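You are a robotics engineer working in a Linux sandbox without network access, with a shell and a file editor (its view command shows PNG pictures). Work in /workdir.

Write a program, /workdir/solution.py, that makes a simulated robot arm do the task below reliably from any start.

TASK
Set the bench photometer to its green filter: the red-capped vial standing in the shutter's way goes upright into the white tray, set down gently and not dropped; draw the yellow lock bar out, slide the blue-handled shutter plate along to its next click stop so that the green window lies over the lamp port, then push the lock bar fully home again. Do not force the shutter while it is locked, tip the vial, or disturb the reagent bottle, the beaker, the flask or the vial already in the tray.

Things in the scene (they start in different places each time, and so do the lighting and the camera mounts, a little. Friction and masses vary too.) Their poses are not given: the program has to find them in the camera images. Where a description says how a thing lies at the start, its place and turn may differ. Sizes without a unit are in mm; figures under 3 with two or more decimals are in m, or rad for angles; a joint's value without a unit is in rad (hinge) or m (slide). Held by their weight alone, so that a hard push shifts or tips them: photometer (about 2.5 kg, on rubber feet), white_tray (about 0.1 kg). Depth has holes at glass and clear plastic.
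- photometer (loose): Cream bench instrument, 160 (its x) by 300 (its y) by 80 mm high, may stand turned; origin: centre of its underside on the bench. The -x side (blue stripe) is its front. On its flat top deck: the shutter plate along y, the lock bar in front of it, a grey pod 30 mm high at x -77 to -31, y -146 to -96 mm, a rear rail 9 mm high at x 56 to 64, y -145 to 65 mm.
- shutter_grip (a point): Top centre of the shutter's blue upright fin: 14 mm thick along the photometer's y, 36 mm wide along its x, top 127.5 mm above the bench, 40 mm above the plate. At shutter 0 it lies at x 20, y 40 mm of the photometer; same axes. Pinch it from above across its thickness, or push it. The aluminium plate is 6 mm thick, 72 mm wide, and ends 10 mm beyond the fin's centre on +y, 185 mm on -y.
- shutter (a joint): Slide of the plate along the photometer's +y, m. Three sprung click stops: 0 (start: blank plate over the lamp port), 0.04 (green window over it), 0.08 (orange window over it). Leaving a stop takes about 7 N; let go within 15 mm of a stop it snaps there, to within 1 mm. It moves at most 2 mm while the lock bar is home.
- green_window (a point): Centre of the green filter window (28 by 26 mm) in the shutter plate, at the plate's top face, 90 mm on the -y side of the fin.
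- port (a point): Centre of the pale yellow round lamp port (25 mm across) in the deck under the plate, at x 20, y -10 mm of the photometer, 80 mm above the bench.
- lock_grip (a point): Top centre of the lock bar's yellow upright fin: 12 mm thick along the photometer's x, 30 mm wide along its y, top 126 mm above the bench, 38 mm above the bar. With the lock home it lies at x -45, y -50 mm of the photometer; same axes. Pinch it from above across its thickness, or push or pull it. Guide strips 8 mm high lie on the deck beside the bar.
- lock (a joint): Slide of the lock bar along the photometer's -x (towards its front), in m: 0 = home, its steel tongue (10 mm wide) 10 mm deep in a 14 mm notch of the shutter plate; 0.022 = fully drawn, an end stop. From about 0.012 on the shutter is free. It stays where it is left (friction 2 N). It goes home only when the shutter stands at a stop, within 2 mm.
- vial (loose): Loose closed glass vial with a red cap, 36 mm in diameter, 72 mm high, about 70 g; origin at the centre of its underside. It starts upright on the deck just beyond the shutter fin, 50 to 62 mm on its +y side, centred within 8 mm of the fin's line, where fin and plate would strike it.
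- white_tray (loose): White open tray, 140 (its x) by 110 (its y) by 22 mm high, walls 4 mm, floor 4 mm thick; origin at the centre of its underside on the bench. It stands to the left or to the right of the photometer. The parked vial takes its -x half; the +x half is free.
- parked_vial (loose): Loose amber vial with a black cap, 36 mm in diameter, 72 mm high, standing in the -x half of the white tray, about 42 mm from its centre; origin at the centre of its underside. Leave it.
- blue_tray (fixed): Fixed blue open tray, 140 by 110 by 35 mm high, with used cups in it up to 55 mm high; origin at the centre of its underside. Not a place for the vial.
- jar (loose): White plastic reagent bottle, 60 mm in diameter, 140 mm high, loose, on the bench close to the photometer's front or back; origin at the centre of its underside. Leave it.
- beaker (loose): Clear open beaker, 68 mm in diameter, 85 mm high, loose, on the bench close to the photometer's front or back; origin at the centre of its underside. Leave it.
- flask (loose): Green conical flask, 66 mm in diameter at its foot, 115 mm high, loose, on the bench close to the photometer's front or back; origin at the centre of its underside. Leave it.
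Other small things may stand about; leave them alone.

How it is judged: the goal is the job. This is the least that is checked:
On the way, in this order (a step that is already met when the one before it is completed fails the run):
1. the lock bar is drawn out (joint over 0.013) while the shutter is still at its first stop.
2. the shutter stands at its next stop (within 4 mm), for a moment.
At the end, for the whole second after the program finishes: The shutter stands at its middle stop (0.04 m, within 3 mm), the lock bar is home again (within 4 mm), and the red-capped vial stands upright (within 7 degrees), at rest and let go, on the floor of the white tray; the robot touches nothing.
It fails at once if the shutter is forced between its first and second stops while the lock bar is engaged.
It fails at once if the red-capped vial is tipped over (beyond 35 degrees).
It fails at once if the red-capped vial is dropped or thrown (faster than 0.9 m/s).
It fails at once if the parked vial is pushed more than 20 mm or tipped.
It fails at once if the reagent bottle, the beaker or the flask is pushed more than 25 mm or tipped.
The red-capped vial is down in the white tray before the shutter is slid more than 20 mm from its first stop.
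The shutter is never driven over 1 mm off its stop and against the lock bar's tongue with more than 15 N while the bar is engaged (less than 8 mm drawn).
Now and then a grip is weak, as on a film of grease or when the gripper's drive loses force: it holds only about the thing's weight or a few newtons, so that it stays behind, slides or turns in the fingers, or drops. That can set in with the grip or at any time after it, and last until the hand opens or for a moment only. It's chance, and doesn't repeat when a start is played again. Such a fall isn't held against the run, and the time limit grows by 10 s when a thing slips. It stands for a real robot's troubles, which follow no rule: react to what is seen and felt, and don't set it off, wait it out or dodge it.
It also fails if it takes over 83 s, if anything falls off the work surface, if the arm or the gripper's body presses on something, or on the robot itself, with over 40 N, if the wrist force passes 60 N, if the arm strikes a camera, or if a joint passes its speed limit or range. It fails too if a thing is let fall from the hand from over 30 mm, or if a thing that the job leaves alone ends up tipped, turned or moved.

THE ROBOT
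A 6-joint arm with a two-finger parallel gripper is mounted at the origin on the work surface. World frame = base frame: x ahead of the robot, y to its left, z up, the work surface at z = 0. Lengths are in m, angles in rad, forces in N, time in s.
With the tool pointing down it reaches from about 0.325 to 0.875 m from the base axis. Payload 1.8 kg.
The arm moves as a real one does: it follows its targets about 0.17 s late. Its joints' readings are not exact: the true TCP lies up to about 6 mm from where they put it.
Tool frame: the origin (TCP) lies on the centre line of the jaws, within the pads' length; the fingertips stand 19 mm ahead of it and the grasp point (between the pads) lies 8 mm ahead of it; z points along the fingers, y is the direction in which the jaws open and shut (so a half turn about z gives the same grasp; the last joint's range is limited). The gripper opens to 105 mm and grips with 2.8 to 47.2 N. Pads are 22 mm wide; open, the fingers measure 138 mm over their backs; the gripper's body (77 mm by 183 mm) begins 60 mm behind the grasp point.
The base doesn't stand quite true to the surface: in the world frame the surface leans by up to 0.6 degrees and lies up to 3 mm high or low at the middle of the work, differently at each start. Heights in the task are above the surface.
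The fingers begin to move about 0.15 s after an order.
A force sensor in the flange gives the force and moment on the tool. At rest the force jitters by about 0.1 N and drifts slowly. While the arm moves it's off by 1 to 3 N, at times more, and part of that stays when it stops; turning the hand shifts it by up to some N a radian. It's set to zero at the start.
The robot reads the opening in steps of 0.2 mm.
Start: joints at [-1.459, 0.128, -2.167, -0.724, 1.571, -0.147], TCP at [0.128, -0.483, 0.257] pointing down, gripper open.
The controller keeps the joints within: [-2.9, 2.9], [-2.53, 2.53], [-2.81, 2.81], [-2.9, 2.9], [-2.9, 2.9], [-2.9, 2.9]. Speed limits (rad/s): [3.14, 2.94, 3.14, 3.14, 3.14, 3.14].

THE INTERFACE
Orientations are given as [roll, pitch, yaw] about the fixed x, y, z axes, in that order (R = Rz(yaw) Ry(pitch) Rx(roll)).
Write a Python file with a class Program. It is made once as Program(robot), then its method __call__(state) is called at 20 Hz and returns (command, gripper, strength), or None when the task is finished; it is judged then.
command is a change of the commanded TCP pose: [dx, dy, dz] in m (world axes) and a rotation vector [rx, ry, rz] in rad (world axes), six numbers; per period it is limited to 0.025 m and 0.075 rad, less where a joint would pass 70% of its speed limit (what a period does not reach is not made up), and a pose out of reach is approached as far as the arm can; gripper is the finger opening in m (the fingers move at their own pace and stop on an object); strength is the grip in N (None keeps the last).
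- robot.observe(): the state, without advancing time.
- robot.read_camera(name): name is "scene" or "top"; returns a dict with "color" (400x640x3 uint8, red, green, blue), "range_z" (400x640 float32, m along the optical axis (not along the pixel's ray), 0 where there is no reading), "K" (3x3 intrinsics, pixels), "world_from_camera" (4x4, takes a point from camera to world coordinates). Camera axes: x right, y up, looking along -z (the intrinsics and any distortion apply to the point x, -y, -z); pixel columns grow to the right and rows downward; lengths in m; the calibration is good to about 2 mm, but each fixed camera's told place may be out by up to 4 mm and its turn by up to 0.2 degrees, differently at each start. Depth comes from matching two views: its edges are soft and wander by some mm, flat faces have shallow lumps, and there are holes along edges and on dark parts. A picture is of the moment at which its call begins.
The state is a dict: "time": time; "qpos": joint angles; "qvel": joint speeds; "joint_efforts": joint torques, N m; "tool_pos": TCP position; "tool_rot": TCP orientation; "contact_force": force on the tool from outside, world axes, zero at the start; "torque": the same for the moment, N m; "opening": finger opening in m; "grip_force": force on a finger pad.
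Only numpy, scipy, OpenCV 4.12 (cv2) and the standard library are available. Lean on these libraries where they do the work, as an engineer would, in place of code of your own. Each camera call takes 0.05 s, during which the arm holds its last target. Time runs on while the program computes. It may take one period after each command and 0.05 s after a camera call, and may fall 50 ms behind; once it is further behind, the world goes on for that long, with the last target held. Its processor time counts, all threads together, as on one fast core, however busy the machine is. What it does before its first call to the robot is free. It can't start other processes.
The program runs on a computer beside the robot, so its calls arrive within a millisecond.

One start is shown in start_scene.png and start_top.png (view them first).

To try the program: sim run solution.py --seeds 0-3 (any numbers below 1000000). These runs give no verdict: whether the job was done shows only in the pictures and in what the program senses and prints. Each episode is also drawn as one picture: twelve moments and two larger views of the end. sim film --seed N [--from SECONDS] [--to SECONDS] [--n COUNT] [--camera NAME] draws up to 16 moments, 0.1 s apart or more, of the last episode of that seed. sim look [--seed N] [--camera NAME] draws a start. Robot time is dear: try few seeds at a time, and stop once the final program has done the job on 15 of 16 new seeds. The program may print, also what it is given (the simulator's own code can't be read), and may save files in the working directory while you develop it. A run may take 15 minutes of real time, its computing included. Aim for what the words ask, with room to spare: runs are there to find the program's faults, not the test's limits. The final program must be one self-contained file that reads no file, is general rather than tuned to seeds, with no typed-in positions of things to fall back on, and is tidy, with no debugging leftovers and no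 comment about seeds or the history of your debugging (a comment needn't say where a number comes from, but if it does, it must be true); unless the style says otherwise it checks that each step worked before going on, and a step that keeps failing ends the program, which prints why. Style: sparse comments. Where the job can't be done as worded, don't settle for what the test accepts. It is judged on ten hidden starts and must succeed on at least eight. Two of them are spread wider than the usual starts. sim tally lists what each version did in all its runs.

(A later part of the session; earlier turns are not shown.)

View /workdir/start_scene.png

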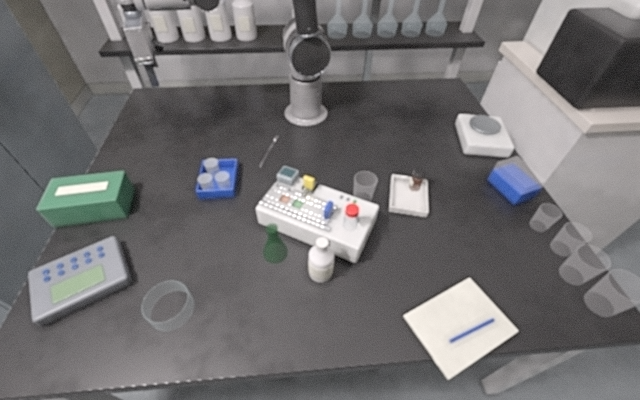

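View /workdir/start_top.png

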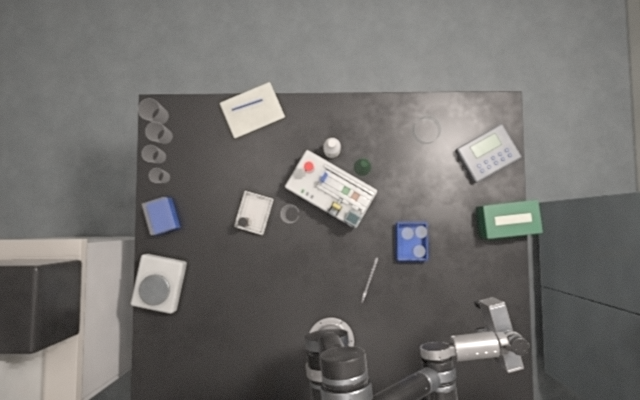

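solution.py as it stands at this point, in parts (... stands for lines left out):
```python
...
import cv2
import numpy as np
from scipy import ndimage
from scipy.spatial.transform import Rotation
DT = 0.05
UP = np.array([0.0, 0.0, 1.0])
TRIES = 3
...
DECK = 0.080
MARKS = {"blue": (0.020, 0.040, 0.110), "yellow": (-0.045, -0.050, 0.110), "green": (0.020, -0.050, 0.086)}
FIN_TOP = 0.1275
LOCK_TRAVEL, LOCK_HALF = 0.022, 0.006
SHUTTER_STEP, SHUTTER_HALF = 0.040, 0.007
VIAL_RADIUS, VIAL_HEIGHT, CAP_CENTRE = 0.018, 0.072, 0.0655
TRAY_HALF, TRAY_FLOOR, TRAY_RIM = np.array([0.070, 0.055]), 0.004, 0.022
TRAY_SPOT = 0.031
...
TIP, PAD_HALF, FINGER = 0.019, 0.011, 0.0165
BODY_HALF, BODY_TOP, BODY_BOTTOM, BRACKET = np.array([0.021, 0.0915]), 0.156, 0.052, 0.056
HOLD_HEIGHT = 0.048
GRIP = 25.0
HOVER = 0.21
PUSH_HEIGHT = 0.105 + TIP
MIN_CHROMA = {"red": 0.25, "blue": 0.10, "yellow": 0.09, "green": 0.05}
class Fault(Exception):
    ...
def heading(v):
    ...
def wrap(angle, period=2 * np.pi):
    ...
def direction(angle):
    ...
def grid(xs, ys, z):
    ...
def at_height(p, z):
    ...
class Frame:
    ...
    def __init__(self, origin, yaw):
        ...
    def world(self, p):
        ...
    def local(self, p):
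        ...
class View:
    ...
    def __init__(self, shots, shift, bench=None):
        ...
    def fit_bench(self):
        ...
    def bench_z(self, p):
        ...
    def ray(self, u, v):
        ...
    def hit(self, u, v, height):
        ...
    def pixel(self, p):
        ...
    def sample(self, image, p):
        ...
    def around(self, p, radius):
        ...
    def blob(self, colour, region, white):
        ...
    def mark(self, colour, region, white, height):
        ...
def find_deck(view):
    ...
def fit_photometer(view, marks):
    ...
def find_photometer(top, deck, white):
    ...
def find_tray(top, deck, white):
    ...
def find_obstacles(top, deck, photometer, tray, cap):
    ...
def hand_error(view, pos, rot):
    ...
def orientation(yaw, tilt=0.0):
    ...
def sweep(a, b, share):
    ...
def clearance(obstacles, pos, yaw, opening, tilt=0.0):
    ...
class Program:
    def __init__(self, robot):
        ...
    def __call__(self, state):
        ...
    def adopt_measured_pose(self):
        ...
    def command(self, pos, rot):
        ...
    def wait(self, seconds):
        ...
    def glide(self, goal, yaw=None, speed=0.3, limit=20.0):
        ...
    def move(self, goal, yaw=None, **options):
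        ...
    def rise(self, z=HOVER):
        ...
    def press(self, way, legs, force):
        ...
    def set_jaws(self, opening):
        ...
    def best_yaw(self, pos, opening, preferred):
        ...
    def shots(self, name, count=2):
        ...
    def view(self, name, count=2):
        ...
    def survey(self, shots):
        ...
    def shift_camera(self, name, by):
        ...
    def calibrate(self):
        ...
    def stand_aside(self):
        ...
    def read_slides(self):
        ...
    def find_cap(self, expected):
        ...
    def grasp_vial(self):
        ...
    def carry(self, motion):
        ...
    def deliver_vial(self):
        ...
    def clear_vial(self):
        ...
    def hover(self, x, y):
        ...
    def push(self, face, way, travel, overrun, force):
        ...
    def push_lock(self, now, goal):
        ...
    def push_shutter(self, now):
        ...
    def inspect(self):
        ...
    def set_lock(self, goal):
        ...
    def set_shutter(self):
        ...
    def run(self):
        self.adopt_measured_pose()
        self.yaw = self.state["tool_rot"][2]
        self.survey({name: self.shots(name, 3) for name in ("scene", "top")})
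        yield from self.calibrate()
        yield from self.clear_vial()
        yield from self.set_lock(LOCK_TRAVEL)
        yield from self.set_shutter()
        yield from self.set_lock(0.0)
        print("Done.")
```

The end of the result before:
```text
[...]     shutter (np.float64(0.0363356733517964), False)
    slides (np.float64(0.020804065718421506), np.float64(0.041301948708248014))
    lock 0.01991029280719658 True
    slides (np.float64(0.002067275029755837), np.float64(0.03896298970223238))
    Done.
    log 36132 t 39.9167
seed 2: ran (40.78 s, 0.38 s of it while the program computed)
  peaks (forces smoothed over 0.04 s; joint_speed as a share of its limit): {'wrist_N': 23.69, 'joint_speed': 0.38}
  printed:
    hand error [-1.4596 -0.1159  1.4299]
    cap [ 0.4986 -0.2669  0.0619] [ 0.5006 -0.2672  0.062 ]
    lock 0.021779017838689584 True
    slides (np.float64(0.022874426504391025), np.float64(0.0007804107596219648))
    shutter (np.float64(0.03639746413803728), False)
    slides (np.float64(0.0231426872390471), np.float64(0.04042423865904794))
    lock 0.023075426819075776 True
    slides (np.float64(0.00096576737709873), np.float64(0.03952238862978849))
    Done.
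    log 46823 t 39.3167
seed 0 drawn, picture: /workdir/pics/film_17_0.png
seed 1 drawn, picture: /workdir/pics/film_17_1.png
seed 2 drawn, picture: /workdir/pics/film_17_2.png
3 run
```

```bash
cd /workdir; cat > lg.py <<'E'
import pickle,sys,numpy as np
np.set_printoptions(precision=1,suppress=True,linewidth=200)
log=pickle.load(open(f'data/r{sys.argv[1]}.pkl','rb'))[0]
a,b,n=float(sys.argv[2]),float(sys.argv[3]),int(sys.argv[4])
for l in [l for l in log if a<=l['time']<=b][::n]: print('%.2f'%l['time'],l['tool_pos']*1e3,l['contact_force'],'%.1f %.1f'%(l['opening']*1e3,l['grip_force']),l['ph'])
E
python3 lg.py 46823 5 40 4
```

View /workdir/pics/film_17_2.png

```text
5.02 [557.4  88.6 211. ] [-1.4  2.8 -0.6] 66.1 0.0 clear_vial/grasp_vial/move/glide
5.22 [557.4  88.6 211. ] [-1.3  2.  -0.7] 65.9 0.0 clear_vial/grasp_vial/move/glide
5.42 [558.1  88.6 211.1] [-1.4  2.7  0.1] 65.9 0.0 clear_vial/grasp_vial/move/glide
5.62 [558.6  88.6 211.1] [-0.4  1.7  0.4] 65.9 0.0 clear_vial/grasp_vial/move/glide
5.82 [559.   88.7 211.2] [ 0.1  1.5 -0.4] 65.9 0.0 clear_vial/grasp_vial/move/glide
6.02 [559.3  88.7 211.3] [-0.1  1.4 -0.2] 65.9 0.0 clear_vial/grasp_vial/move/wait
6.22 [559.3  89.5 211.4] [ 0.3  0.9 -0. ] 65.9 0.0 clear_vial/grasp_vial/move/wait
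6.42 [559.2  89.7 211.4] [ 0.4  0.9 -0.1] 65.9 0.0 clear_vial/grasp_vial/glide
6.62 [562.9  89.5 206.5] [0.1 0.7 0.8] 65.9 0.0 clear_vial/grasp_vial/glide
6.82 [559.8  89.4 183.5] [1.2 1.8 0.2] 65.9 0.0 clear_vial/grasp_vial/move/glide
7.02 [559.2  89.3 177. ] [0.2 1.2 0.7] 65.9 0.0 clear_vial/grasp_vial/move/glide
7.22 [559.3  89.3 172.6] [0.1 1.6 0.4] 65.9 0.0 clear_vial/grasp_vial/move/glide
7.42 [558.9  89.3 161.9] [0.5 1.  0. ] 65.9 0.0 clear_vial/grasp_vial/move/glide
7.62 [558.8  89.3 150.3] [0.3 0.7 0.5] 65.9 0.0 clear_vial/grasp_vial/move/glide
7.82 [558.7  89.3 139. ] [-0.1  1.4  0.5] 65.9 0.0 clear_vial/grasp_vial/move/glide
8.02 [558.7  89.3 130. ] [0.1 1.  0.5] 65.9 0.0 clear_vial/grasp_vial/move/glide
8.22 [558.6  89.3 125.5] [0.  1.2 0.1] 65.9 0.0 clear_vial/grasp_vial/move/wait
8.42 [558.9  89.3 125.3] [0.  1.3 0.2] 65.9 0.0 clear_vial/grasp_vial/set_jaws/wait
8.62 [558.9  89.3 125.3] [-0.   1.1  0.1] 61.9 0.0 clear_vial/grasp_vial/set_jaws/wait
8.82 [558.9  89.3 125.3] [0.4 1.1 0.3] 35.6 25.0 clear_vial/grasp_vial/set_jaws/wait
9.02 [558.9  89.3 125.3] [0.2 1.1 0.3] 35.6 25.0 clear_vial/deliver_vial/carry
9.22 [556.3  89.2 127.1] [ 0.5  1.3 -2.5] 35.6 25.0 clear_vial/deliver_vial/carry
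9.42 [555.6  89.2 148.1] [-0.2  1.3 -0.8] 35.6 25.0 clear_vial/deliver_vial/carry
9.62 [556.2  89.2 171.4] [-0.   1.1 -1.4] 35.6 25.0 clear_vial/deliver_vial/carry
9.82 [556.8  89.2 191. ] [-0.2  1.  -1.9] 35.6 25.0 clear_vial/deliver_vial/carry
10.02 [558.3  89.3 200.8] [ 0.1  1.2 -0.9] 35.6 25.0 clear_vial/deliver_vial/carry
10.22 [559.4  82.3 201.1] [ 0.1  1.7 -0.7] 35.6 25.0 clear_vial/deliver_vial/carry
10.42 [562.5  59.6 201.3] [-0.5  1.8 -0.5] 35.6 25.0 clear_vial/deliver_vial/carry
10.62 [565.2  25.5 201.4] [ 0.6  2.3 -1.3] 35.6 25.0 clear_vial/deliver_vial/carry
10.82 [565.8 -17.1 201.7] [ 0.1  1.3 -0.5] 35.6 25.0 clear_vial/deliver_vial/carry
11.02 [562.6 -65.  202. ] [-0.6  2.3 -0.5] 35.6 25.0 clear_vial/deliver_vial/carry
11.22 [ 555.1 -114.2  202.3] [-0.3  2.8 -0. ] 35.6 25.0 clear_vial/deliver_vial/carry
11.42 [ 543.7 -161.2  202.6] [ 0.5  2.6 -0.4] 35.6 25.0 clear_vial/deliver_vial/carry
11.62 [ 529.6 -202.6  202.6] [-0.1  2.8 -1.6] 35.6 25.0 clear_vial/deliver_vial/carry
11.82 [ 516.1 -235.5  202.8] [-0.7  1.9 -0.3] 35.6 25.0 clear_vial/deliver_vial/carry
12.02 [ 505.7 -257.3  202.9] [-1.2  2.3 -1.2] 35.6 25.0 clear_vial/deliver_vial/carry
12.22 [ 501.3 -266.2  203. ] [-0.5  2.3 -0.6] 35.6 25.0 clear_vial/deliver_vial/carry
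12.42 [ 500.9 -267.3  203.2] [-0.6  2.7 -0.9] 35.6 25.0 clear_vial/deliver_vial/carry
12.62 [ 500.8 -267.6  201.2] [-1.2  2.7 -1. ] 35.6 25.0 clear_vial/deliver_vial/carry
12.82 [ 502.9 -269.3  186.9] [-1.1  3.1 -0.2] 35.6 25.0 clear_vial/deliver_vial/carry
13.02 [ 502.5 -269.   160.7] [-1.   2.5 -0.5] 35.6 25.0 clear_vial/deliver_vial/carry
13.22 [ 502.4 -269.   131.9] [-1.   2.2 -1.1] 35.6 25.0 clear_vial/deliver_vial/carry
13.42 [ 502.1 -268.8  105.7] [-1.3  2.2 -0.9] 35.6 25.0 clear_vial/deliver_vial/carry
13.62 [ 501.1 -268.1   88.7] [-0.6  2.2 -0.7] 35.6 25.0 clear_vial/deliver_vial/carry
13.82 [ 501.  -268.    86.1] [-0.6  2.2 -0.5] 35.6 25.0 clear_vial/deliver_vial/carry
14.02 [ 501.1 -268.1   86.1] [-1.   2.1 -0.7] 35.6 25.0 clear_vial/deliver_vial/press
14.22 [ 500.7 -267.8   81. ] [-1.1  2.7 -1. ] 35.6 25.0 clear_vial/deliver_vial/press
14.42 [ 500.6 -267.6   75.4] [-0.5  2.7 -0.8] 35.6 25.0 clear_vial/deliver_vial/press
14.62 [ 500.5 -267.5   70.5] [-1.1  3.  -0.3] 35.6 25.0 clear_vial/deliver_vial/press
14.82 [ 500.3 -267.4   65.3] [-1.4  2.4 -0.8] 35.6 25.0 clear_vial/deliver_vial/press
15.02 [ 500.  -267.1   60.1] [-1.4  2.4 -0.7] 35.6 25.0 clear_vial/deliver_vial/press
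15.22 [ 499.6 -266.8   54.8] [-0.9  2.6 -0.8] 35.6 25.0 clear_vial/deliver_vial/press
15.42 [ 499.1 -266.5   50.8] [-0.7  2.5 -0.6] 35.6 25.0 clear_vial/deliver_vial/press
15.62 [ 499.3 -266.6   49.2] [-1.1  2.7 -0.3] 35.6 25.0 clear_vial/deliver_vial/press
15.82 [ 500.4 -267.4   47.9] [-1.1  2.9 -0.5] 35.6 25.0 clear_vial/deliver_vial/press
16.02 [ 501.  -267.9   46.6] [-1.9  2.5  5.4] 35.6 25.0 clear_vial/deliver_vial/set_jaws/wait
16.22 [ 501.3 -268.1   45.7] [-1.2  2.6 -0. ] 47.2 0.0 clear_vial/deliver_vial/set_jaws/wait
16.42 [ 501.2 -268.    45.3] [-1.   2.4  0.6] 55.9 0.0 clear_vial/deliver_vial/set_jaws/wait
16.62 [ 501.2 -268.    45.3] [-1.3  2.5 -0.1] 56.1 0.0 clear_vial/deliver_vial/rise/glide
16.82 [ 500.1 -267.3   47.5] [-1.7  2.  -0.8] 56.1 0.0 clear_vial/deliver_vial/rise/glide
17.02 [ 502.5 -269.1   75.7] [-0.   2.5 -0.1] 56.1 0.0 clear_vial/deliver_vial/rise/glide
17.22 [ 500.9 -268.   110.2] [-1.1  2.9 -0.3] 56.1 0.0 clear_vial/deliver_vial/rise/glide
17.42 [ 499.5 -267.   148. ] [-0.9  2.9 -0.1] 56.1 0.0 clear_vial/deliver_vial/rise/glide
17.62 [ 499.7 -267.1  182.9] [-0.7  2.2  1. ] 56.1 0.0 clear_vial/deliver_vial/rise/glide
17.82 [ 499.9 -267.2  205. ] [-0.5  2.4  0.1] 56.1 0.0 clear_vial/wait
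18.02 [ 500.1 -267.4  209.4] [-1.2  2.2 -0.1] 56.1 0.0 clear_vial/wait
18.32 [ 500.3 -267.5  209.8] [-0.3  2.6 -0.3] 56.1 0.0 set_lock/push_lock/push/hover/move/glide
18.52 [ 506.4 -256.6  213. ] [-0.3  2.7 -0.9] 25.9 0.0 set_lock/push_lock/push/hover/move/glide
18.72 [ 517.9 -215.5  211.8] [-0.1  2.4 -0.1] 0.8 0.0 set_lock/push_lock/push/hover/move/glide
18.92 [ 528.6 -161.2  210.8] [-0.4  2.1 -0.2] 0.4 0.0 set_lock/push_lock/push/hover/move/glide
19.12 [ 533.7 -107.7  209.8] [0.4 1.6 0.6] 0.4 0.0 set_lock/push_lock/push/hover/move/glide
19.32 [534.  -69.3 209.1] [0.1 2.4 0.1] 0.4 0.0 set_lock/push_lock/push/hover/move/wait
19.52 [533.1 -55.5 208.4] [-0.   1.8  0.1] 0.4 0.0 set_lock/push_lock/push/hover/move/wait
19.72 [531.8 -51.8 207. ] [0.1 1.2 0.1] 0.4 0.0 set_lock/push_lock/push/glide
19.92 [532.8 -50.6 203.8] [-0.8  2.1  0.8] 0.4 0.0 set_lock/push_lock/push/glide
20.12 [532.1 -50.2 178.9] [0.3 2.1 0.4] 0.4 0.0 set_lock/push_lock/push/glide
20.32 [531.3 -50.  159.2] [-0.1  1.9  0.2] 0.4 0.0 set_lock/push_lock/push/move/glide
20.52 [531.8 -50.1 154. ] [-0.5  1.7  0.2] 0.4 0.0 set_lock/push_lock/push/move/glide
20.72 [531.6 -50.1 144.5] [0.1 2.3 0.1] 0.4 0.0 set_lock/push_lock/push/move/glide
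20.92 [531.2 -50.  132.2] [-0.   2.   0.5] 0.4 0.0 set_lock/push_lock/push/move/glide
21.12 [531.  -50.  123.1] [-0.4  2.   0.4] 0.4 0.0 set_lock/push_lock/push/move/wait
21.32 [531.2 -49.2 120.4] [-0.3  1.9  0.4] 0.4 0.0 set_lock/push_lock/push/move/wait
21.52 [531.5 -49.3 120.7] [-0.1  1.7  0. ] 0.4 0.0 set_lock/push_lock/push/press
21.72 [527.8 -48.4 118.7] [-0.4  1.4  0.9] 0.4 0.0 set_lock/push_lock/push/press
21.92 [523.6 -47.4 117. ] [ 2.4  0.8 -2. ] 0.4 1.0 set_lock/push_lock/push/press
22.12 [520.4 -46.7 119.4] [ 2.3  1.4 -1.8] 0.4 1.0 set_lock/push_lock/push/press
22.32 [516.7 -45.8 120.3] [ 2.   0.8 -1.9] 0.4 1.1 set_lock/push_lock/push/press
22.52 [512.9 -45.  120.5] [ 2.   0.3 -1.6] 0.4 1.1 set_lock/push_lock/push/press
22.72 [508.9 -45.2 120.6] [ 2.6  3.6 -0.4] 0.4 1.1 set_lock/push_lock/push/press
22.92 [506.1 -45.4 120.6] [2.3 3.5 0.5] 0.4 1.0 set_lock/push_lock/push/press
23.12 [504.4 -45.4 120.6] [2.  3.2 1.1] 0.4 1.0 set_lock/push_lock/push/press
23.32 [503.  -45.2 120.6] [ 6.9  3.1 -2.4] 0.4 3.3 set_lock/push_lock/push/press
23.52 [502.  -45.  120.7] [ 8.1  2.2 -3.6] 0.4 4.1 set_lock/push_lock/push/wait
23.72 [501.7 -45.  120.7] [ 8.1  2.2 -3.6] 0.4 4.1 set_lock/push_lock/push/glide
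23.92 [501.7 -45.  120.7] [ 6.6  2.3 -4.6] 0.4 3.5 set_lock/push_lock/push/wait
24.12 [506.1 -46.1 122.8] [0.1 2.  0.1] 0.4 0.0 set_lock/inspect/rise/glide
24.32 [505.6 -46.  121.8] [-0.4  1.4 -1.2] 0.4 0.0 set_lock/inspect/rise/glide
24.52 [505.9 -46.1 144.7] [-0.5  1.5 -0.1] 0.4 0.0 set_lock/inspect/rise/glide
24.72 [507.1 -46.4 178.8] [-0.5  1.2 -0.7] 0.4 0.0 set_lock/inspect/rise/glide
24.92 [507.6 -46.5 201.4] [-0.1  2.  -0.2] 0.4 0.0 set_lock/inspect/wait
25.22 [507.4 -46.4 204.4] [-0.   2.1 -0.4] 0.4 0.0 set_shutter/push_shutter/push/hover/move/glide
25.42 [512.7 -46.6 209. ] [-0.8  1.6 -0. ] 0.4 0.0 set_shutter/push_shutter/push/hover/move/glide
25.62 [534.1 -33.7 210.4] [-0.8  1.9 -0.2] 0.4 0.0 set_shutter/push_shutter/push/hover/move/glide
25.82 [560.6 -15.7 209. ] [-0.3  2.2 -0.2] 0.4 0.0 set_shutter/push_shutter/push/hover/move/glide
26.02 [577.4  -2.5 207.7] [0.  1.9 0.5] 0.4 0.0 set_shutter/push_shutter/push/hover/move/wait
26.22 [580.    0.6 207.2] [-0.6  1.6  0. ] 0.4 0.0 set_shutter/push_shutter/push/glide
26.42 [580.    1.1 205. ] [-0.4  2.2  0.4] 0.4 0.0 set_shutter/push_shutter/push/glide
26.62 [583.4   0.9 190.5] [0.3 1.8 0.3] 0.4 0.0 set_shutter/push_shutter/push/glide
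26.82 [582.4   1.  165.6] [-0.5  1.7  0.7] 0.4 0.0 set_shutter/push_shutter/push/move/glide
27.02 [581.    1.2 154.7] [-0.5  1.8 -0.4] 0.4 0.0 set_shutter/push_shutter/push/move/glide
27.22 [581.1   1.2 150. ] [ 0.1  2.1 -0.2] 0.4 0.0 set_shutter/push_shutter/push/move/glide
27.42 [580.4   1.2 138.1] [-1.1  1.9  0. ] 0.4 0.0 set_shutter/push_shutter/push/move/glide
27.62 [580.1   1.3 127. ] [-0.5  1.7 -0.1] 0.4 0.0 set_shutter/push_shutter/push/move/glide
27.82 [580.    1.3 120.8] [0.  1.8 0. ] 0.4 0.0 set_shutter/push_shutter/push/move/wait
28.02 [580.3   1.3 120.6] [-0.2  2.1  0.2] 0.4 0.0 set_shutter/push_shutter/push/press
28.22 [580.3   2.8 120.6] [-0.3  1.2  0.2] 0.4 0.0 set_shutter/push_shutter/push/press
28.42 [580.2   6.6 120.3] [-0.1  1.7  0.3] 0.4 0.0 set_shutter/push_shutter/push/press
28.62 [580.1   9.6 119.4] [ 2.6 -6.1  3.4] 0.4 3.6 set_shutter/push_shutter/push/press
28.82 [580.5  12.6 119.5] [ 1.7 -6.9  1.6] 0.4 4.1 set_shutter/push_shutter/push/press
29.02 [581.3  16.5 119.5] [-0.7 -6.8  1.4] 0.4 4.3 set_shutter/push_shutter/push/press
29.22 [581.9  20.5 119.6] [-1.4 -7.5  1.6] 0.4 4.4 set_shutter/push_shutter/push/press
29.42 [582.6  24.6 119.6] [-1.9 -5.   0.7] 0.4 3.3 set_shutter/push_shutter/push/press
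29.62 [583.5  29.6 119.6] [-0.1  1.2  0.2] 0.4 0.1 set_shutter/push_shutter/push/press
29.82 [585.   34.4 120. ] [-0.5  1.9  0.1] 0.4 0.0 set_shutter/push_shutter/push/press
30.02 [586.1  38.1 120.3] [-1.   1.3  0.2] 0.4 0.0 set_shutter/push_shutter/push/press
30.22 [586.7  41.2 120.3] [-0.5  2.1 -0. ] 0.4 0.0 set_shutter/push_shutter/push/press
30.42 [587.1  42.9 120.4] [-0.3  1.9 -0. ] 0.4 0.0 set_shutter/push_shutter/push/press
30.62 [587.3  44.5 120.4] [-0.7  1.7 -0.2] 0.4 0.0 set_shutter/push_shutter/push/wait
30.82 [587.5  45.6 120.4] [-0.2  1.6  0.2] 0.4 0.0 set_shutter/push_shutter/push/wait
31.02 [587.5  45.7 120.4] [-0.   1.6 -0.1] 0.4 0.0 set_shutter/push_shutter/push/glide
31.22 [587.5  45.7 120.4] [-0.5  2.1 -0.1] 0.4 0.0 set_shutter/push_shutter/push/wait
31.42 [587.8  42.  120.4] [-0.5  1.9  0.2] 0.4 0.0 set_shutter/inspect/rise/glide
31.62 [585.6  39.7 125.4] [-0.2  1.5 -0.7] 0.4 0.0 set_shutter/inspect/rise/glide
31.82 [582.3  39.3 152.6] [ 0.6  1.1 -0.1] 0.4 0.0 set_shutter/inspect/rise/glide
32.02 [583.3  39.2 185.1] [-0.8  2.2  0.5] 0.4 0.0 set_shutter/inspect/rise/glide
32.22 [584.6  39.2 202.9] [-0.2  2.1  0.4] 0.4 0.0 set_shutter/inspect/wait
32.52 [585.6  39.  204.6] [-0.5  2.4 -0.2] 0.4 0.0 set_lock/push_lock/push/hover/move/glide
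32.72 [578.9  31.4 206.6] [ 0.1  2.6 -0.1] 0.4 0.0 set_lock/push_lock/push/hover/move/glide
32.92 [550.8  11.3 206.8] [-1.3  1.4 -0.2] 0.4 0.0 set_lock/push_lock/push/hover/move/glide
33.12 [513.4 -12.4 207.6] [-0.2  2.  -0.9] 0.4 0.0 set_lock/push_lock/push/hover/move/glide
33.32 [479.6 -30.5 208.3] [-0.6  2.6 -0.7] 0.4 0.0 set_lock/push_lock/push/hover/move/glide
33.52 [463.5 -37.9 208.4] [-0.5  1.7  0.4] 0.4 0.0 set_lock/push_lock/push/hover/move/wait
33.72 [460.8 -38.1 206.6] [-0.3  1.9  0.3] 0.4 0.0 set_lock/push_lock/push/glide
33.92 [461.5 -38.3 205.9] [-0.8  1.5  0.6] 0.4 0.0 set_lock/push_lock/push/glide
34.12 [461.4 -38.3 185.2] [-0.3  2.2  0.9] 0.4 0.0 set_lock/push_lock/push/glide
34.32 [460.5 -38.  162.3] [0.3 2.  0.2] 0.4 0.0 set_lock/push_lock/push/move/glide
34.52 [460.7 -38.1 155.2] [0.2 1.9 0.2] 0.4 0.0 set_lock/push_lock/push/move/glide
34.72 [460.8 -38.1 147.6] [-0.4  1.4 -0.1] 0.4 0.0 set_lock/push_lock/push/move/glide
34.92 [460.2 -38.  135.1] [-0.5  2.1 -0. ] 0.4 0.0 set_lock/push_lock/push/move/glide
35.12 [460.  -37.9 124.8] [-0.6  1.9 -0. ] 0.4 0.0 set_lock/push_lock/push/move/glide
35.32 [459.9 -37.9 120.3] [0.2 2.  0.2] 0.4 0.0 set_lock/push_lock/push/move/wait
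35.52 [460.3 -38.5 120.6] [-0.3  1.8  0.3] 0.4 0.0 set_lock/push_lock/push/press
35.72 [460.1 -38.6 120.1] [ 0.   1.6 -0.1] 0.4 0.0 set_lock/push_lock/push/press
35.92 [464.7 -39.6 120.2] [-0.2  2.3 -0.2] 0.4 0.0 set_lock/push_lock/push/press
36.12 [469.3 -40.6 120.2] [-2.7  4.   1.8] 0.4 1.1 set_lock/push_lock/push/press
36.32 [473.4 -41.6 120.2] [-2.3  4.9  0.8] 0.4 1.1 set_lock/push_lock/push/press
36.52 [477.4 -42.6 120.2] [-2.4  4.3 -0.4] 0.4 1.1 set_lock/push_lock/push/press
36.72 [481.6 -42.6 120.2] [-2.7  0.4 -0.6] 0.4 1.1 set_lock/push_lock/push/press
36.92 [485.  -42.4 120.4] [-2.6  0.3 -0.4] 0.4 1.0 set_lock/push_lock/push/press
37.12 [486.7 -42.5 120.4] [-2.4  0.9 -0.6] 0.4 1.0 set_lock/push_lock/push/press
37.32 [488.3 -42.7 120.4] [-2.7  0.6 -0.6] 0.4 1.0 set_lock/push_lock/push/press
37.52 [490.  -42.9 120.4] [-2.6  0.7 -0.5] 0.4 1.0 set_lock/push_lock/push/press
37.72 [490.6 -43.  120.2] [-16.2   1.8  12.2] 0.4 7.7 set_lock/push_lock/push/wait
37.92 [490.7 -43.  120.2] [-18.9   1.7  14.6] 0.4 9.1 set_lock/push_lock/push/glide
38.12 [490.7 -43.  120.2] [-18.9   2.2  14.1] 0.4 9.2 set_lock/push_lock/push/glide
38.32 [489.  -42.5 119.4] [-0.6  1.9  0.6] 0.4 0.0 set_lock/inspect/rise/glide
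38.52 [486.5 -41.9 120.8] [-0.1  2.  -0.8] 0.4 0.0 set_lock/inspect/rise/glide
38.72 [481.8 -40.8 138.5] [-1.5  1.9 -1.1] 0.4 0.0 set_lock/inspect/rise/glide
38.92 [482.4 -40.9 171.2] [-0.2  1.7 -0. ] 0.4 0.0 set_lock/inspect/rise/glide
39.12 [483.  -41.1 198.2] [ 0.4  1.4 -0. ] 0.4 0.0 set_lock/inspect/wait
39.32 [483.8 -41.2 204.7] [-0.6  1.8 -0.4] 0.4 0.0
```

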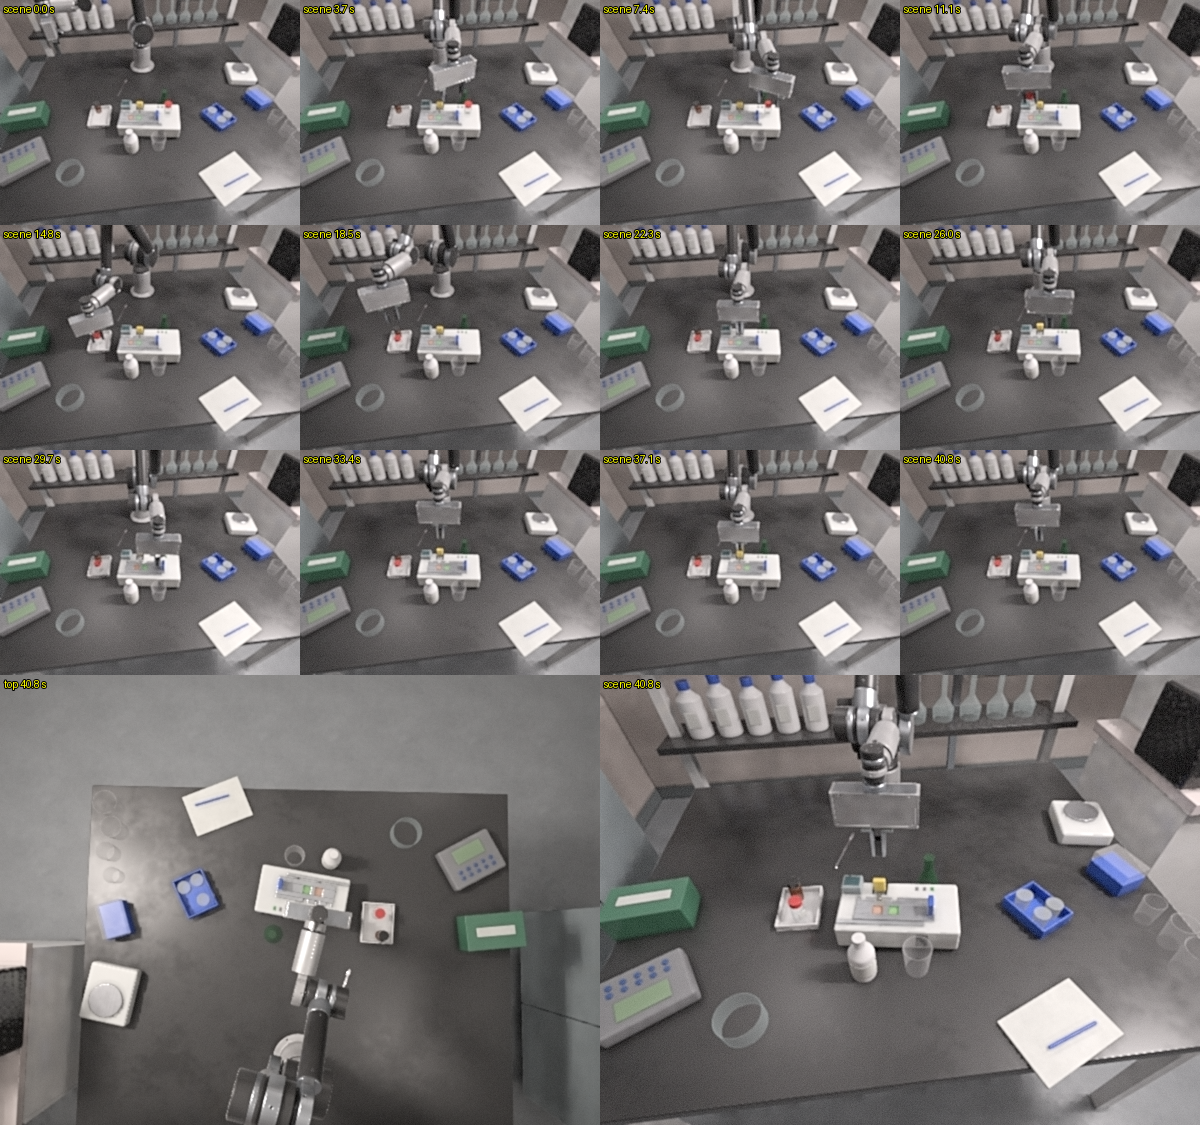

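```bash
cd /workdir; rm data/r*.pkl; cat solution.py hook.py > dbg.py; python3 - <<'E'
s=open('dbg.py').read()
s=s.replace("""        yield from self.clear_vial()
        yield from self.set_lock(LOCK_TRAVEL)
        yield from self.set_shutter()
        yield from self.set_lock(0.0)
""","""        try:
            yield from self.clear_vial()
        except Fault as f:
            print('FAULT',f,self.state['time'])
            yield from self.stand_aside()
            self.shots('top');self.shots('scene')
        g=[(l['grip_force'],l['opening']) for l in self._log if 'carry' in l['ph'] or 'press' in l['ph']]
        if g: print('grip',np.min(g,0),np.max(g,0),'down',min(l['tool_pos'][2] for l in self._log)-self.tray.origin[2]-.052)
""")
open('dbg.py','w').write(s)
E
sim run dbg.py --seeds 3-12 | grep -v drawn
```

```text
seed 3: ran (18.79 s, 0.34 s of it while the program computed)
  peaks (forces smoothed over 0.04 s; joint_speed as a share of its limit): {'wrist_N': 6.13, 'joint_speed': 0.22}
  printed:
    hand error [-2.8951 -0.9238  0.8486]
    cap [ 0.5548 -0.2756  0.0634] [ 0.5525 -0.272   0.0631]
    grip [24.9984  0.0356] [24.9996  0.0356] down -0.0017419960995488717
    Done.
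    log 39230 t 17.3917
seed 4: ran (17.86 s, 0.36 s of it while the program computed)
  peaks (forces smoothed over 0.04 s; joint_speed as a share of its limit): {'wrist_N': 8.69, 'joint_speed': 0.34}
  printed:
    hand error [-2.9026 -0.8903  5.1922]
    cap [0.4294 0.3729 0.0684] [0.429  0.3713 0.0705]
    grip [24.9971  0.0356] [24.9988  0.0356] down -0.0013762240820524643
    Done.
    log 48924 t 16.4583
seed 5: ran (19.59 s, 0.24 s of it while the program computed)
  peaks (forces smoothed over 0.04 s; joint_speed as a share of its limit): {'wrist_N': 6.48, 'joint_speed': 0.46}
  printed:
    hand error [-0.3065 -1.9121  3.5164]
    cap [0.4887 0.3271 0.0671] [0.4856 0.3271 0.0673]
    grip [24.9755  0.0356] [24.9809  0.0356] down 0.0001548717669844213
    Done.
    log 33715 t 18.1917
seed 6: ran (17.52 s, 0.22 s of it while the program computed)
  peaks (forces smoothed over 0.04 s; joint_speed as a share of its limit): {'wrist_N': 8.11, 'joint_speed': 0.38}
  printed:
    hand error [ 1.6157 -1.7995  4.703 ]
    cap [0.4228 0.2917 0.0702] [0.4263 0.2902 0.0703]
    grip [24.9636  0.0356] [24.9688  0.0356] down 0.000519788749775478
    Done.
    log 34787 t 16.1167
seed 7: ran (18.33 s, 0.43 s of it while the program computed)
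  peaks (forces smoothed over 0.04 s; joint_speed as a share of its limit): {'wrist_N': 7.51, 'joint_speed': 0.42}
  printed:
    hand error [ 0.7023 -1.0371  5.3084]
    cap [0.5793 0.3851 0.0699] [0.5806 0.3841 0.072 ]
    grip [24.9829  0.0356] [24.9886  0.0356] down -0.0015099239792200417
    Done.
    log 19565 t 16.9333
seed 8: ran (16.81 s, 0.41 s of it while the program computed)
  peaks (forces smoothed over 0.04 s; joint_speed as a share of its limit): {'wrist_N': 8.98, 'joint_speed': 0.45}
  printed:
    hand error [ 2.3925 -0.2922 -1.2461]
    cap [0.4355 0.375  0.0663] [0.4389 0.373  0.067 ]
    grip [24.9958  0.0356] [24.999   0.0356] down -0.0005683510410621137
    Done.
    log 62873 t 15.4083
seed 9: ran (20.26 s, 0.41 s of it while the program computed)
  peaks (forces smoothed over 0.04 s; joint_speed as a share of its limit): {'wrist_N': 6.26, 'joint_speed': 0.29}
  printed:
    hand error [-1.5573 -0.5956  3.4815]
    cap [ 0.4611 -0.3817  0.0666] [ 0.4623 -0.3794  0.0675]
    grip [24.9876  0.0356] [24.9917  0.0356] down 0.0007401957359631714
    Done.
    log 41911 t 18.8583
seed 10: ran (18.48 s, 0.23 s of it while the program computed)
  peaks (forces smoothed over 0.04 s; joint_speed as a share of its limit): {'wrist_N': 7.76, 'joint_speed': 0.19}
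  printed:
    hand error [0.2997 0.5287 2.1138]
    cap [ 0.4859 -0.4276  0.0658] [ 0.4854 -0.4246  0.0669]
    grip [24.9599  0.0356] [24.9681  0.0356] down -0.0009838008691900324
    Done.
    log 36467 t 17.0833
seed 11: ran (20.41 s, 0.16 s of it while the program computed)
  peaks (forces smoothed over 0.04 s; joint_speed as a share of its limit): {'wrist_N': 7.05, 'joint_speed': 0.2}
  printed:
    hand error [-2.4319 -3.0685  1.7613]
    cap [ 0.498  -0.4228  0.0659] [ 0.5009 -0.4195  0.067 ]
    grip [24.9993  0.0356] [25.      0.0356] down -0.0013066461164948223
    Done.
    log 20382 t 19.0083
seed 12: ran (14.09 s, 0.34 s of it while the program computed)
  peaks (forces smoothed over 0.04 s; joint_speed as a share of its limit): {'wrist_N': 5.07, 'joint_speed': 0.18}
  printed:
    hand error [-0.3861 -0.8558 -1.2139]
    FAULT the vial slipped from the fingers 8.9917
    grip [1.4407 0.0334] [24.9978  0.036 ] down 0.07687073569012803
    Done.
    log 30045 t 12.5917
10 run
```

```bash
cd /workdir; python3 lg.py 30045 7.6 9.3 1; sim film --seed 12 --from 9 --to 13.5 --n 8
```

```text
7.64 [652.9 127.7 126.3] [ 1.6 -1.2  0.2] 65.9 0.0 clear_vial/grasp_vial/move/wait
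7.69 [652.9 127.7 126.3] [ 1.7 -1.5  0.5] 65.9 0.0 clear_vial/grasp_vial/move/wait
7.74 [653.  127.7 126.4] [ 1.4 -1.5  0.6] 65.9 0.0 clear_vial/grasp_vial/move/wait
7.79 [653.1 127.7 126.4] [ 1.9 -1.2  0.5] 65.9 0.0 clear_vial/grasp_vial/set_jaws/wait
7.84 [653.1 127.7 126.4] [ 1.4 -1.2  0.2] 65.9 0.0 clear_vial/grasp_vial/set_jaws/wait
7.89 [653.1 127.7 126.4] [ 1.7 -1.1  0.1] 65.9 0.0 clear_vial/grasp_vial/set_jaws/wait
7.94 [653.1 127.7 126.4] [ 1.7 -1.5  0.5] 65.9 0.0 clear_vial/grasp_vial/set_jaws/wait
7.99 [653.1 127.7 126.5] [ 1.8 -1.4  0.5] 61.9 0.0 clear_vial/grasp_vial/set_jaws/wait
8.04 [653.1 127.7 126.5] [ 1.5 -0.9  0.2] 54.3 0.0 clear_vial/grasp_vial/set_jaws/wait
8.09 [653.1 127.7 126.4] [ 1.6 -1.1  0.4] 45.2 0.0 clear_vial/grasp_vial/set_jaws/wait
8.14 [653.1 127.7 126.4] [ 1.5 -2.   0.6] 36.0 0.8 clear_vial/grasp_vial/set_jaws/wait
8.19 [653.1 127.7 126.4] [ 1.4 -0.7  0.5] 35.6 25.0 clear_vial/grasp_vial/set_jaws/wait
8.24 [653.1 127.7 126.4] [ 1.8 -1.1  0.1] 35.6 25.0 clear_vial/deliver_vial/carry
8.29 [653.1 127.7 126.4] [ 1.7 -1.   0.6] 35.6 25.0 clear_vial/deliver_vial/carry
8.34 [653.1 127.7 126.5] [ 1.8 -1.2  0.3] 35.6 18.7 clear_vial/deliver_vial/carry
8.39 [653.1 127.7 126.4] [ 2.1 -1.4  0.2] 35.8 3.8 clear_vial/deliver_vial/carry
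8.44 [653.1 127.7 126.4] [ 1.6 -1.1  0.2] 36.0 2.6 clear_vial/deliver_vial/carry
8.49 [652.6 127.7 126.5] [ 2.3 -0.7 -0. ] 36.0 2.4 clear_vial/deliver_vial/carry
8.54 [651.1 127.5 127.2] [ 2.1 -1.  -1.2] 36.0 2.4 clear_vial/deliver_vial/carry
8.59 [649.9 127.4 130.3] [ 1.7 -1.4 -1.6] 36.0 2.4 clear_vial/deliver_vial/carry
8.64 [649.1 127.4 135.4] [ 1.9 -0.9 -0.8] 36.0 2.4 clear_vial/deliver_vial/carry
8.69 [649.1 127.3 141.9] [ 1.2 -0.8 -0.8] 36.0 2.4 clear_vial/deliver_vial/carry
8.74 [650.2 127.4 149.5] [ 2.1 -0.4 -0.3] 36.0 2.4 clear_vial/deliver_vial/carry
8.79 [651.4 127.5 156.4] [ 2.  -0.8  0.3] 35.8 2.4 clear_vial/deliver_vial/carry
8.84 [652.3 127.6 161.9] [ 1.2 -0.7  0.4] 35.8 2.4 clear_vial/deliver_vial/carry
8.89 [652.8 127.7 165.3] [ 1.3 -1.3  0.6] 35.6 2.4 clear_vial/deliver_vial/carry
8.94 [653.4 127.7 167.1] [ 1.5 -2.1  1.4] 33.4 1.4 clear_vial/deliver_vial/carry
8.99 [655.  128.4 168.8] [ 1.3 -1.8  6.6] 18.1 4.9 stand_aside/rise/glide
9.04 [657.1 129.8 171.1] [ 2.  -1.7  3.1] 7.8 1.9 stand_aside/rise/glide
9.09 [658.8 131.6 172.5] [ 2.1 -1.5  0.7] 2.8 0.2 stand_aside/rise/glide
9.14 [659.7 133.1 172.6] [ 2.2 -1.   0.2] 1.0 0.0 stand_aside/rise/glide
9.19 [660.  134.  172.3] [ 1.7 -1.5 -0.1] 0.4 0.0 stand_aside/rise/glide
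9.24 [660.  134.4 172.4] [ 1.6 -1.3  0.2] 0.4 0.0 stand_aside/rise/glide
9.29 [659.6 134.5 172.4] [ 2.1 -1.  -0.5] 0.4 0.0 stand_aside/rise/glide
picture: /workdir/pics/part_0_12.png
```

View /workdir/pics/part_0_12.png

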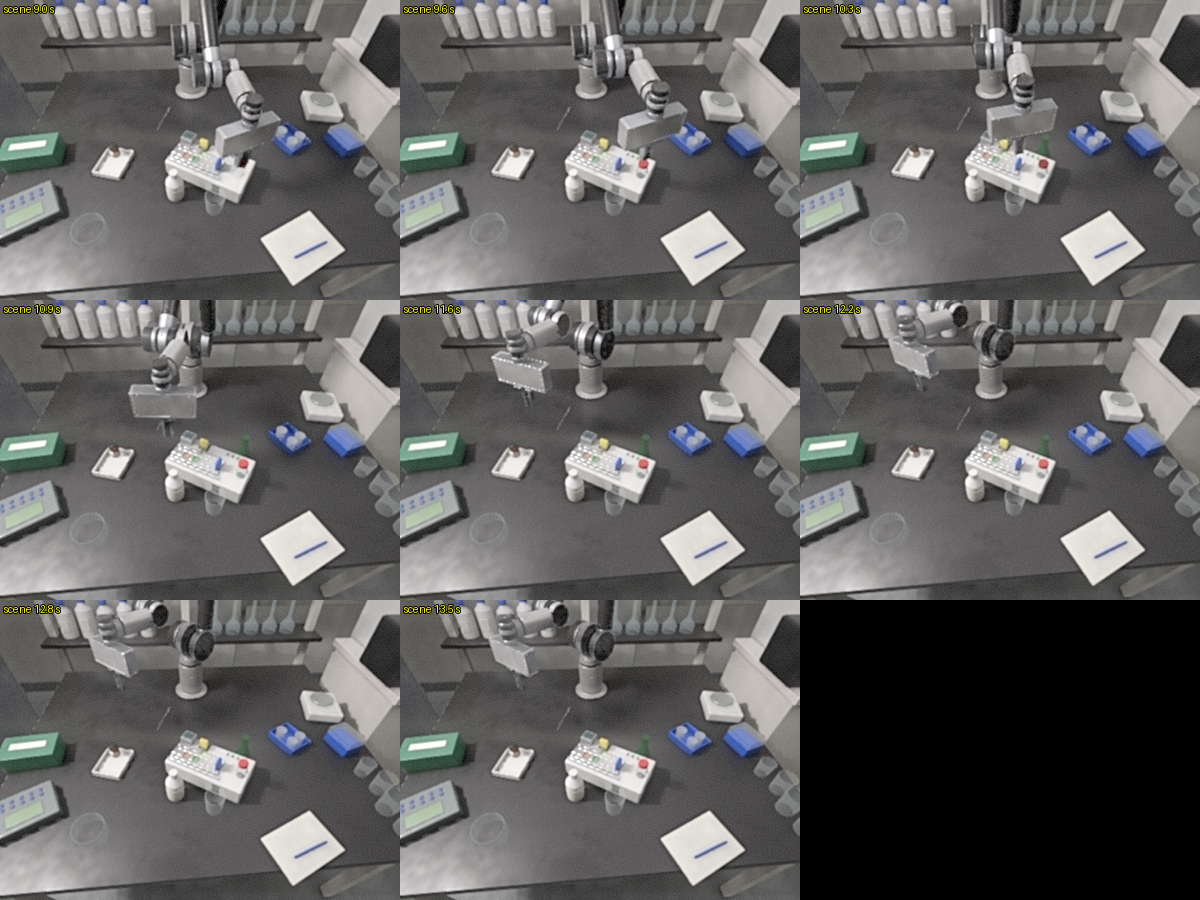

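```bash
cd /workdir; cat solution.py hook.py > dbg.py; python3 - <<'E'
s=open('dbg.py').read()
s=s.replace("""        yield from self.clear_vial()
        yield from self.set_lock(LOCK_TRAVEL)
        yield from self.set_shutter()
        yield from self.set_lock(0.0)
""","""        y0=self.vial[1]; y1=self.tray.origin[1]; sh=0.4 if y1>0 else 0.3
        try:
            for c in self.clear_vial():
                if (self.pos[1]-y0)/(y1-y0)>sh: self.opening=0.045
                if self.state['grip_force']<1 and self.opening==0.045:
                    yield from self.wait(.2); break
                yield c
        except Fault as f: print(f)
        yield from self.stand_aside()
        self.shots('top');self.shots('scene')
        if y1>0:
          for t in np.linspace(0,.6,20): yield self.command(self.pos,orientation(self.yaw+t,t))
          yield from self.wait(.3)
        self.shots('top');self.shots('scene')
""")
open('dbg.py','w').write(s)
E
rm data/r*; sim run dbg.py --seeds 3-6 | grep -v drawn
```

```text
seed 3: ran (15.49 s, 0.24 s of it while the program computed)
  peaks (forces smoothed over 0.04 s; joint_speed as a share of its limit): {'wrist_N': 1.58, 'joint_speed': 0.22}
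  printed:
    hand error [-2.9954 -0.9057  0.9069]
    Done.
    log 39230 t 13.7917
seed 4: ran (17.63 s, 0.23 s of it while the program computed)
  peaks (forces smoothed over 0.04 s; joint_speed as a share of its limit): {'wrist_N': 1.57, 'joint_speed': 0.39}
  printed:
    hand error [-2.9399 -1.3521  5.0149]
    Done.
    log 48924 t 16.1333
seed 5: ran (18.59 s, 0.29 s of it while the program computed)
  peaks (forces smoothed over 0.04 s; joint_speed as a share of its limit): {'wrist_N': 1.36, 'joint_speed': 0.45}
  printed:
    hand error [-0.3093 -1.8545  3.7317]
    Done.
    log 33715 t 17.0917
seed 6: ran (17.51 s, 0.21 s of it while the program computed)
  peaks (forces smoothed over 0.04 s; joint_speed as a share of its limit): {'wrist_N': 1.75, 'joint_speed': 0.38}
  printed:
    hand error [ 1.5605 -1.6225  4.9578]
    Done.
    log 34787 t 16.0083
4 run
```

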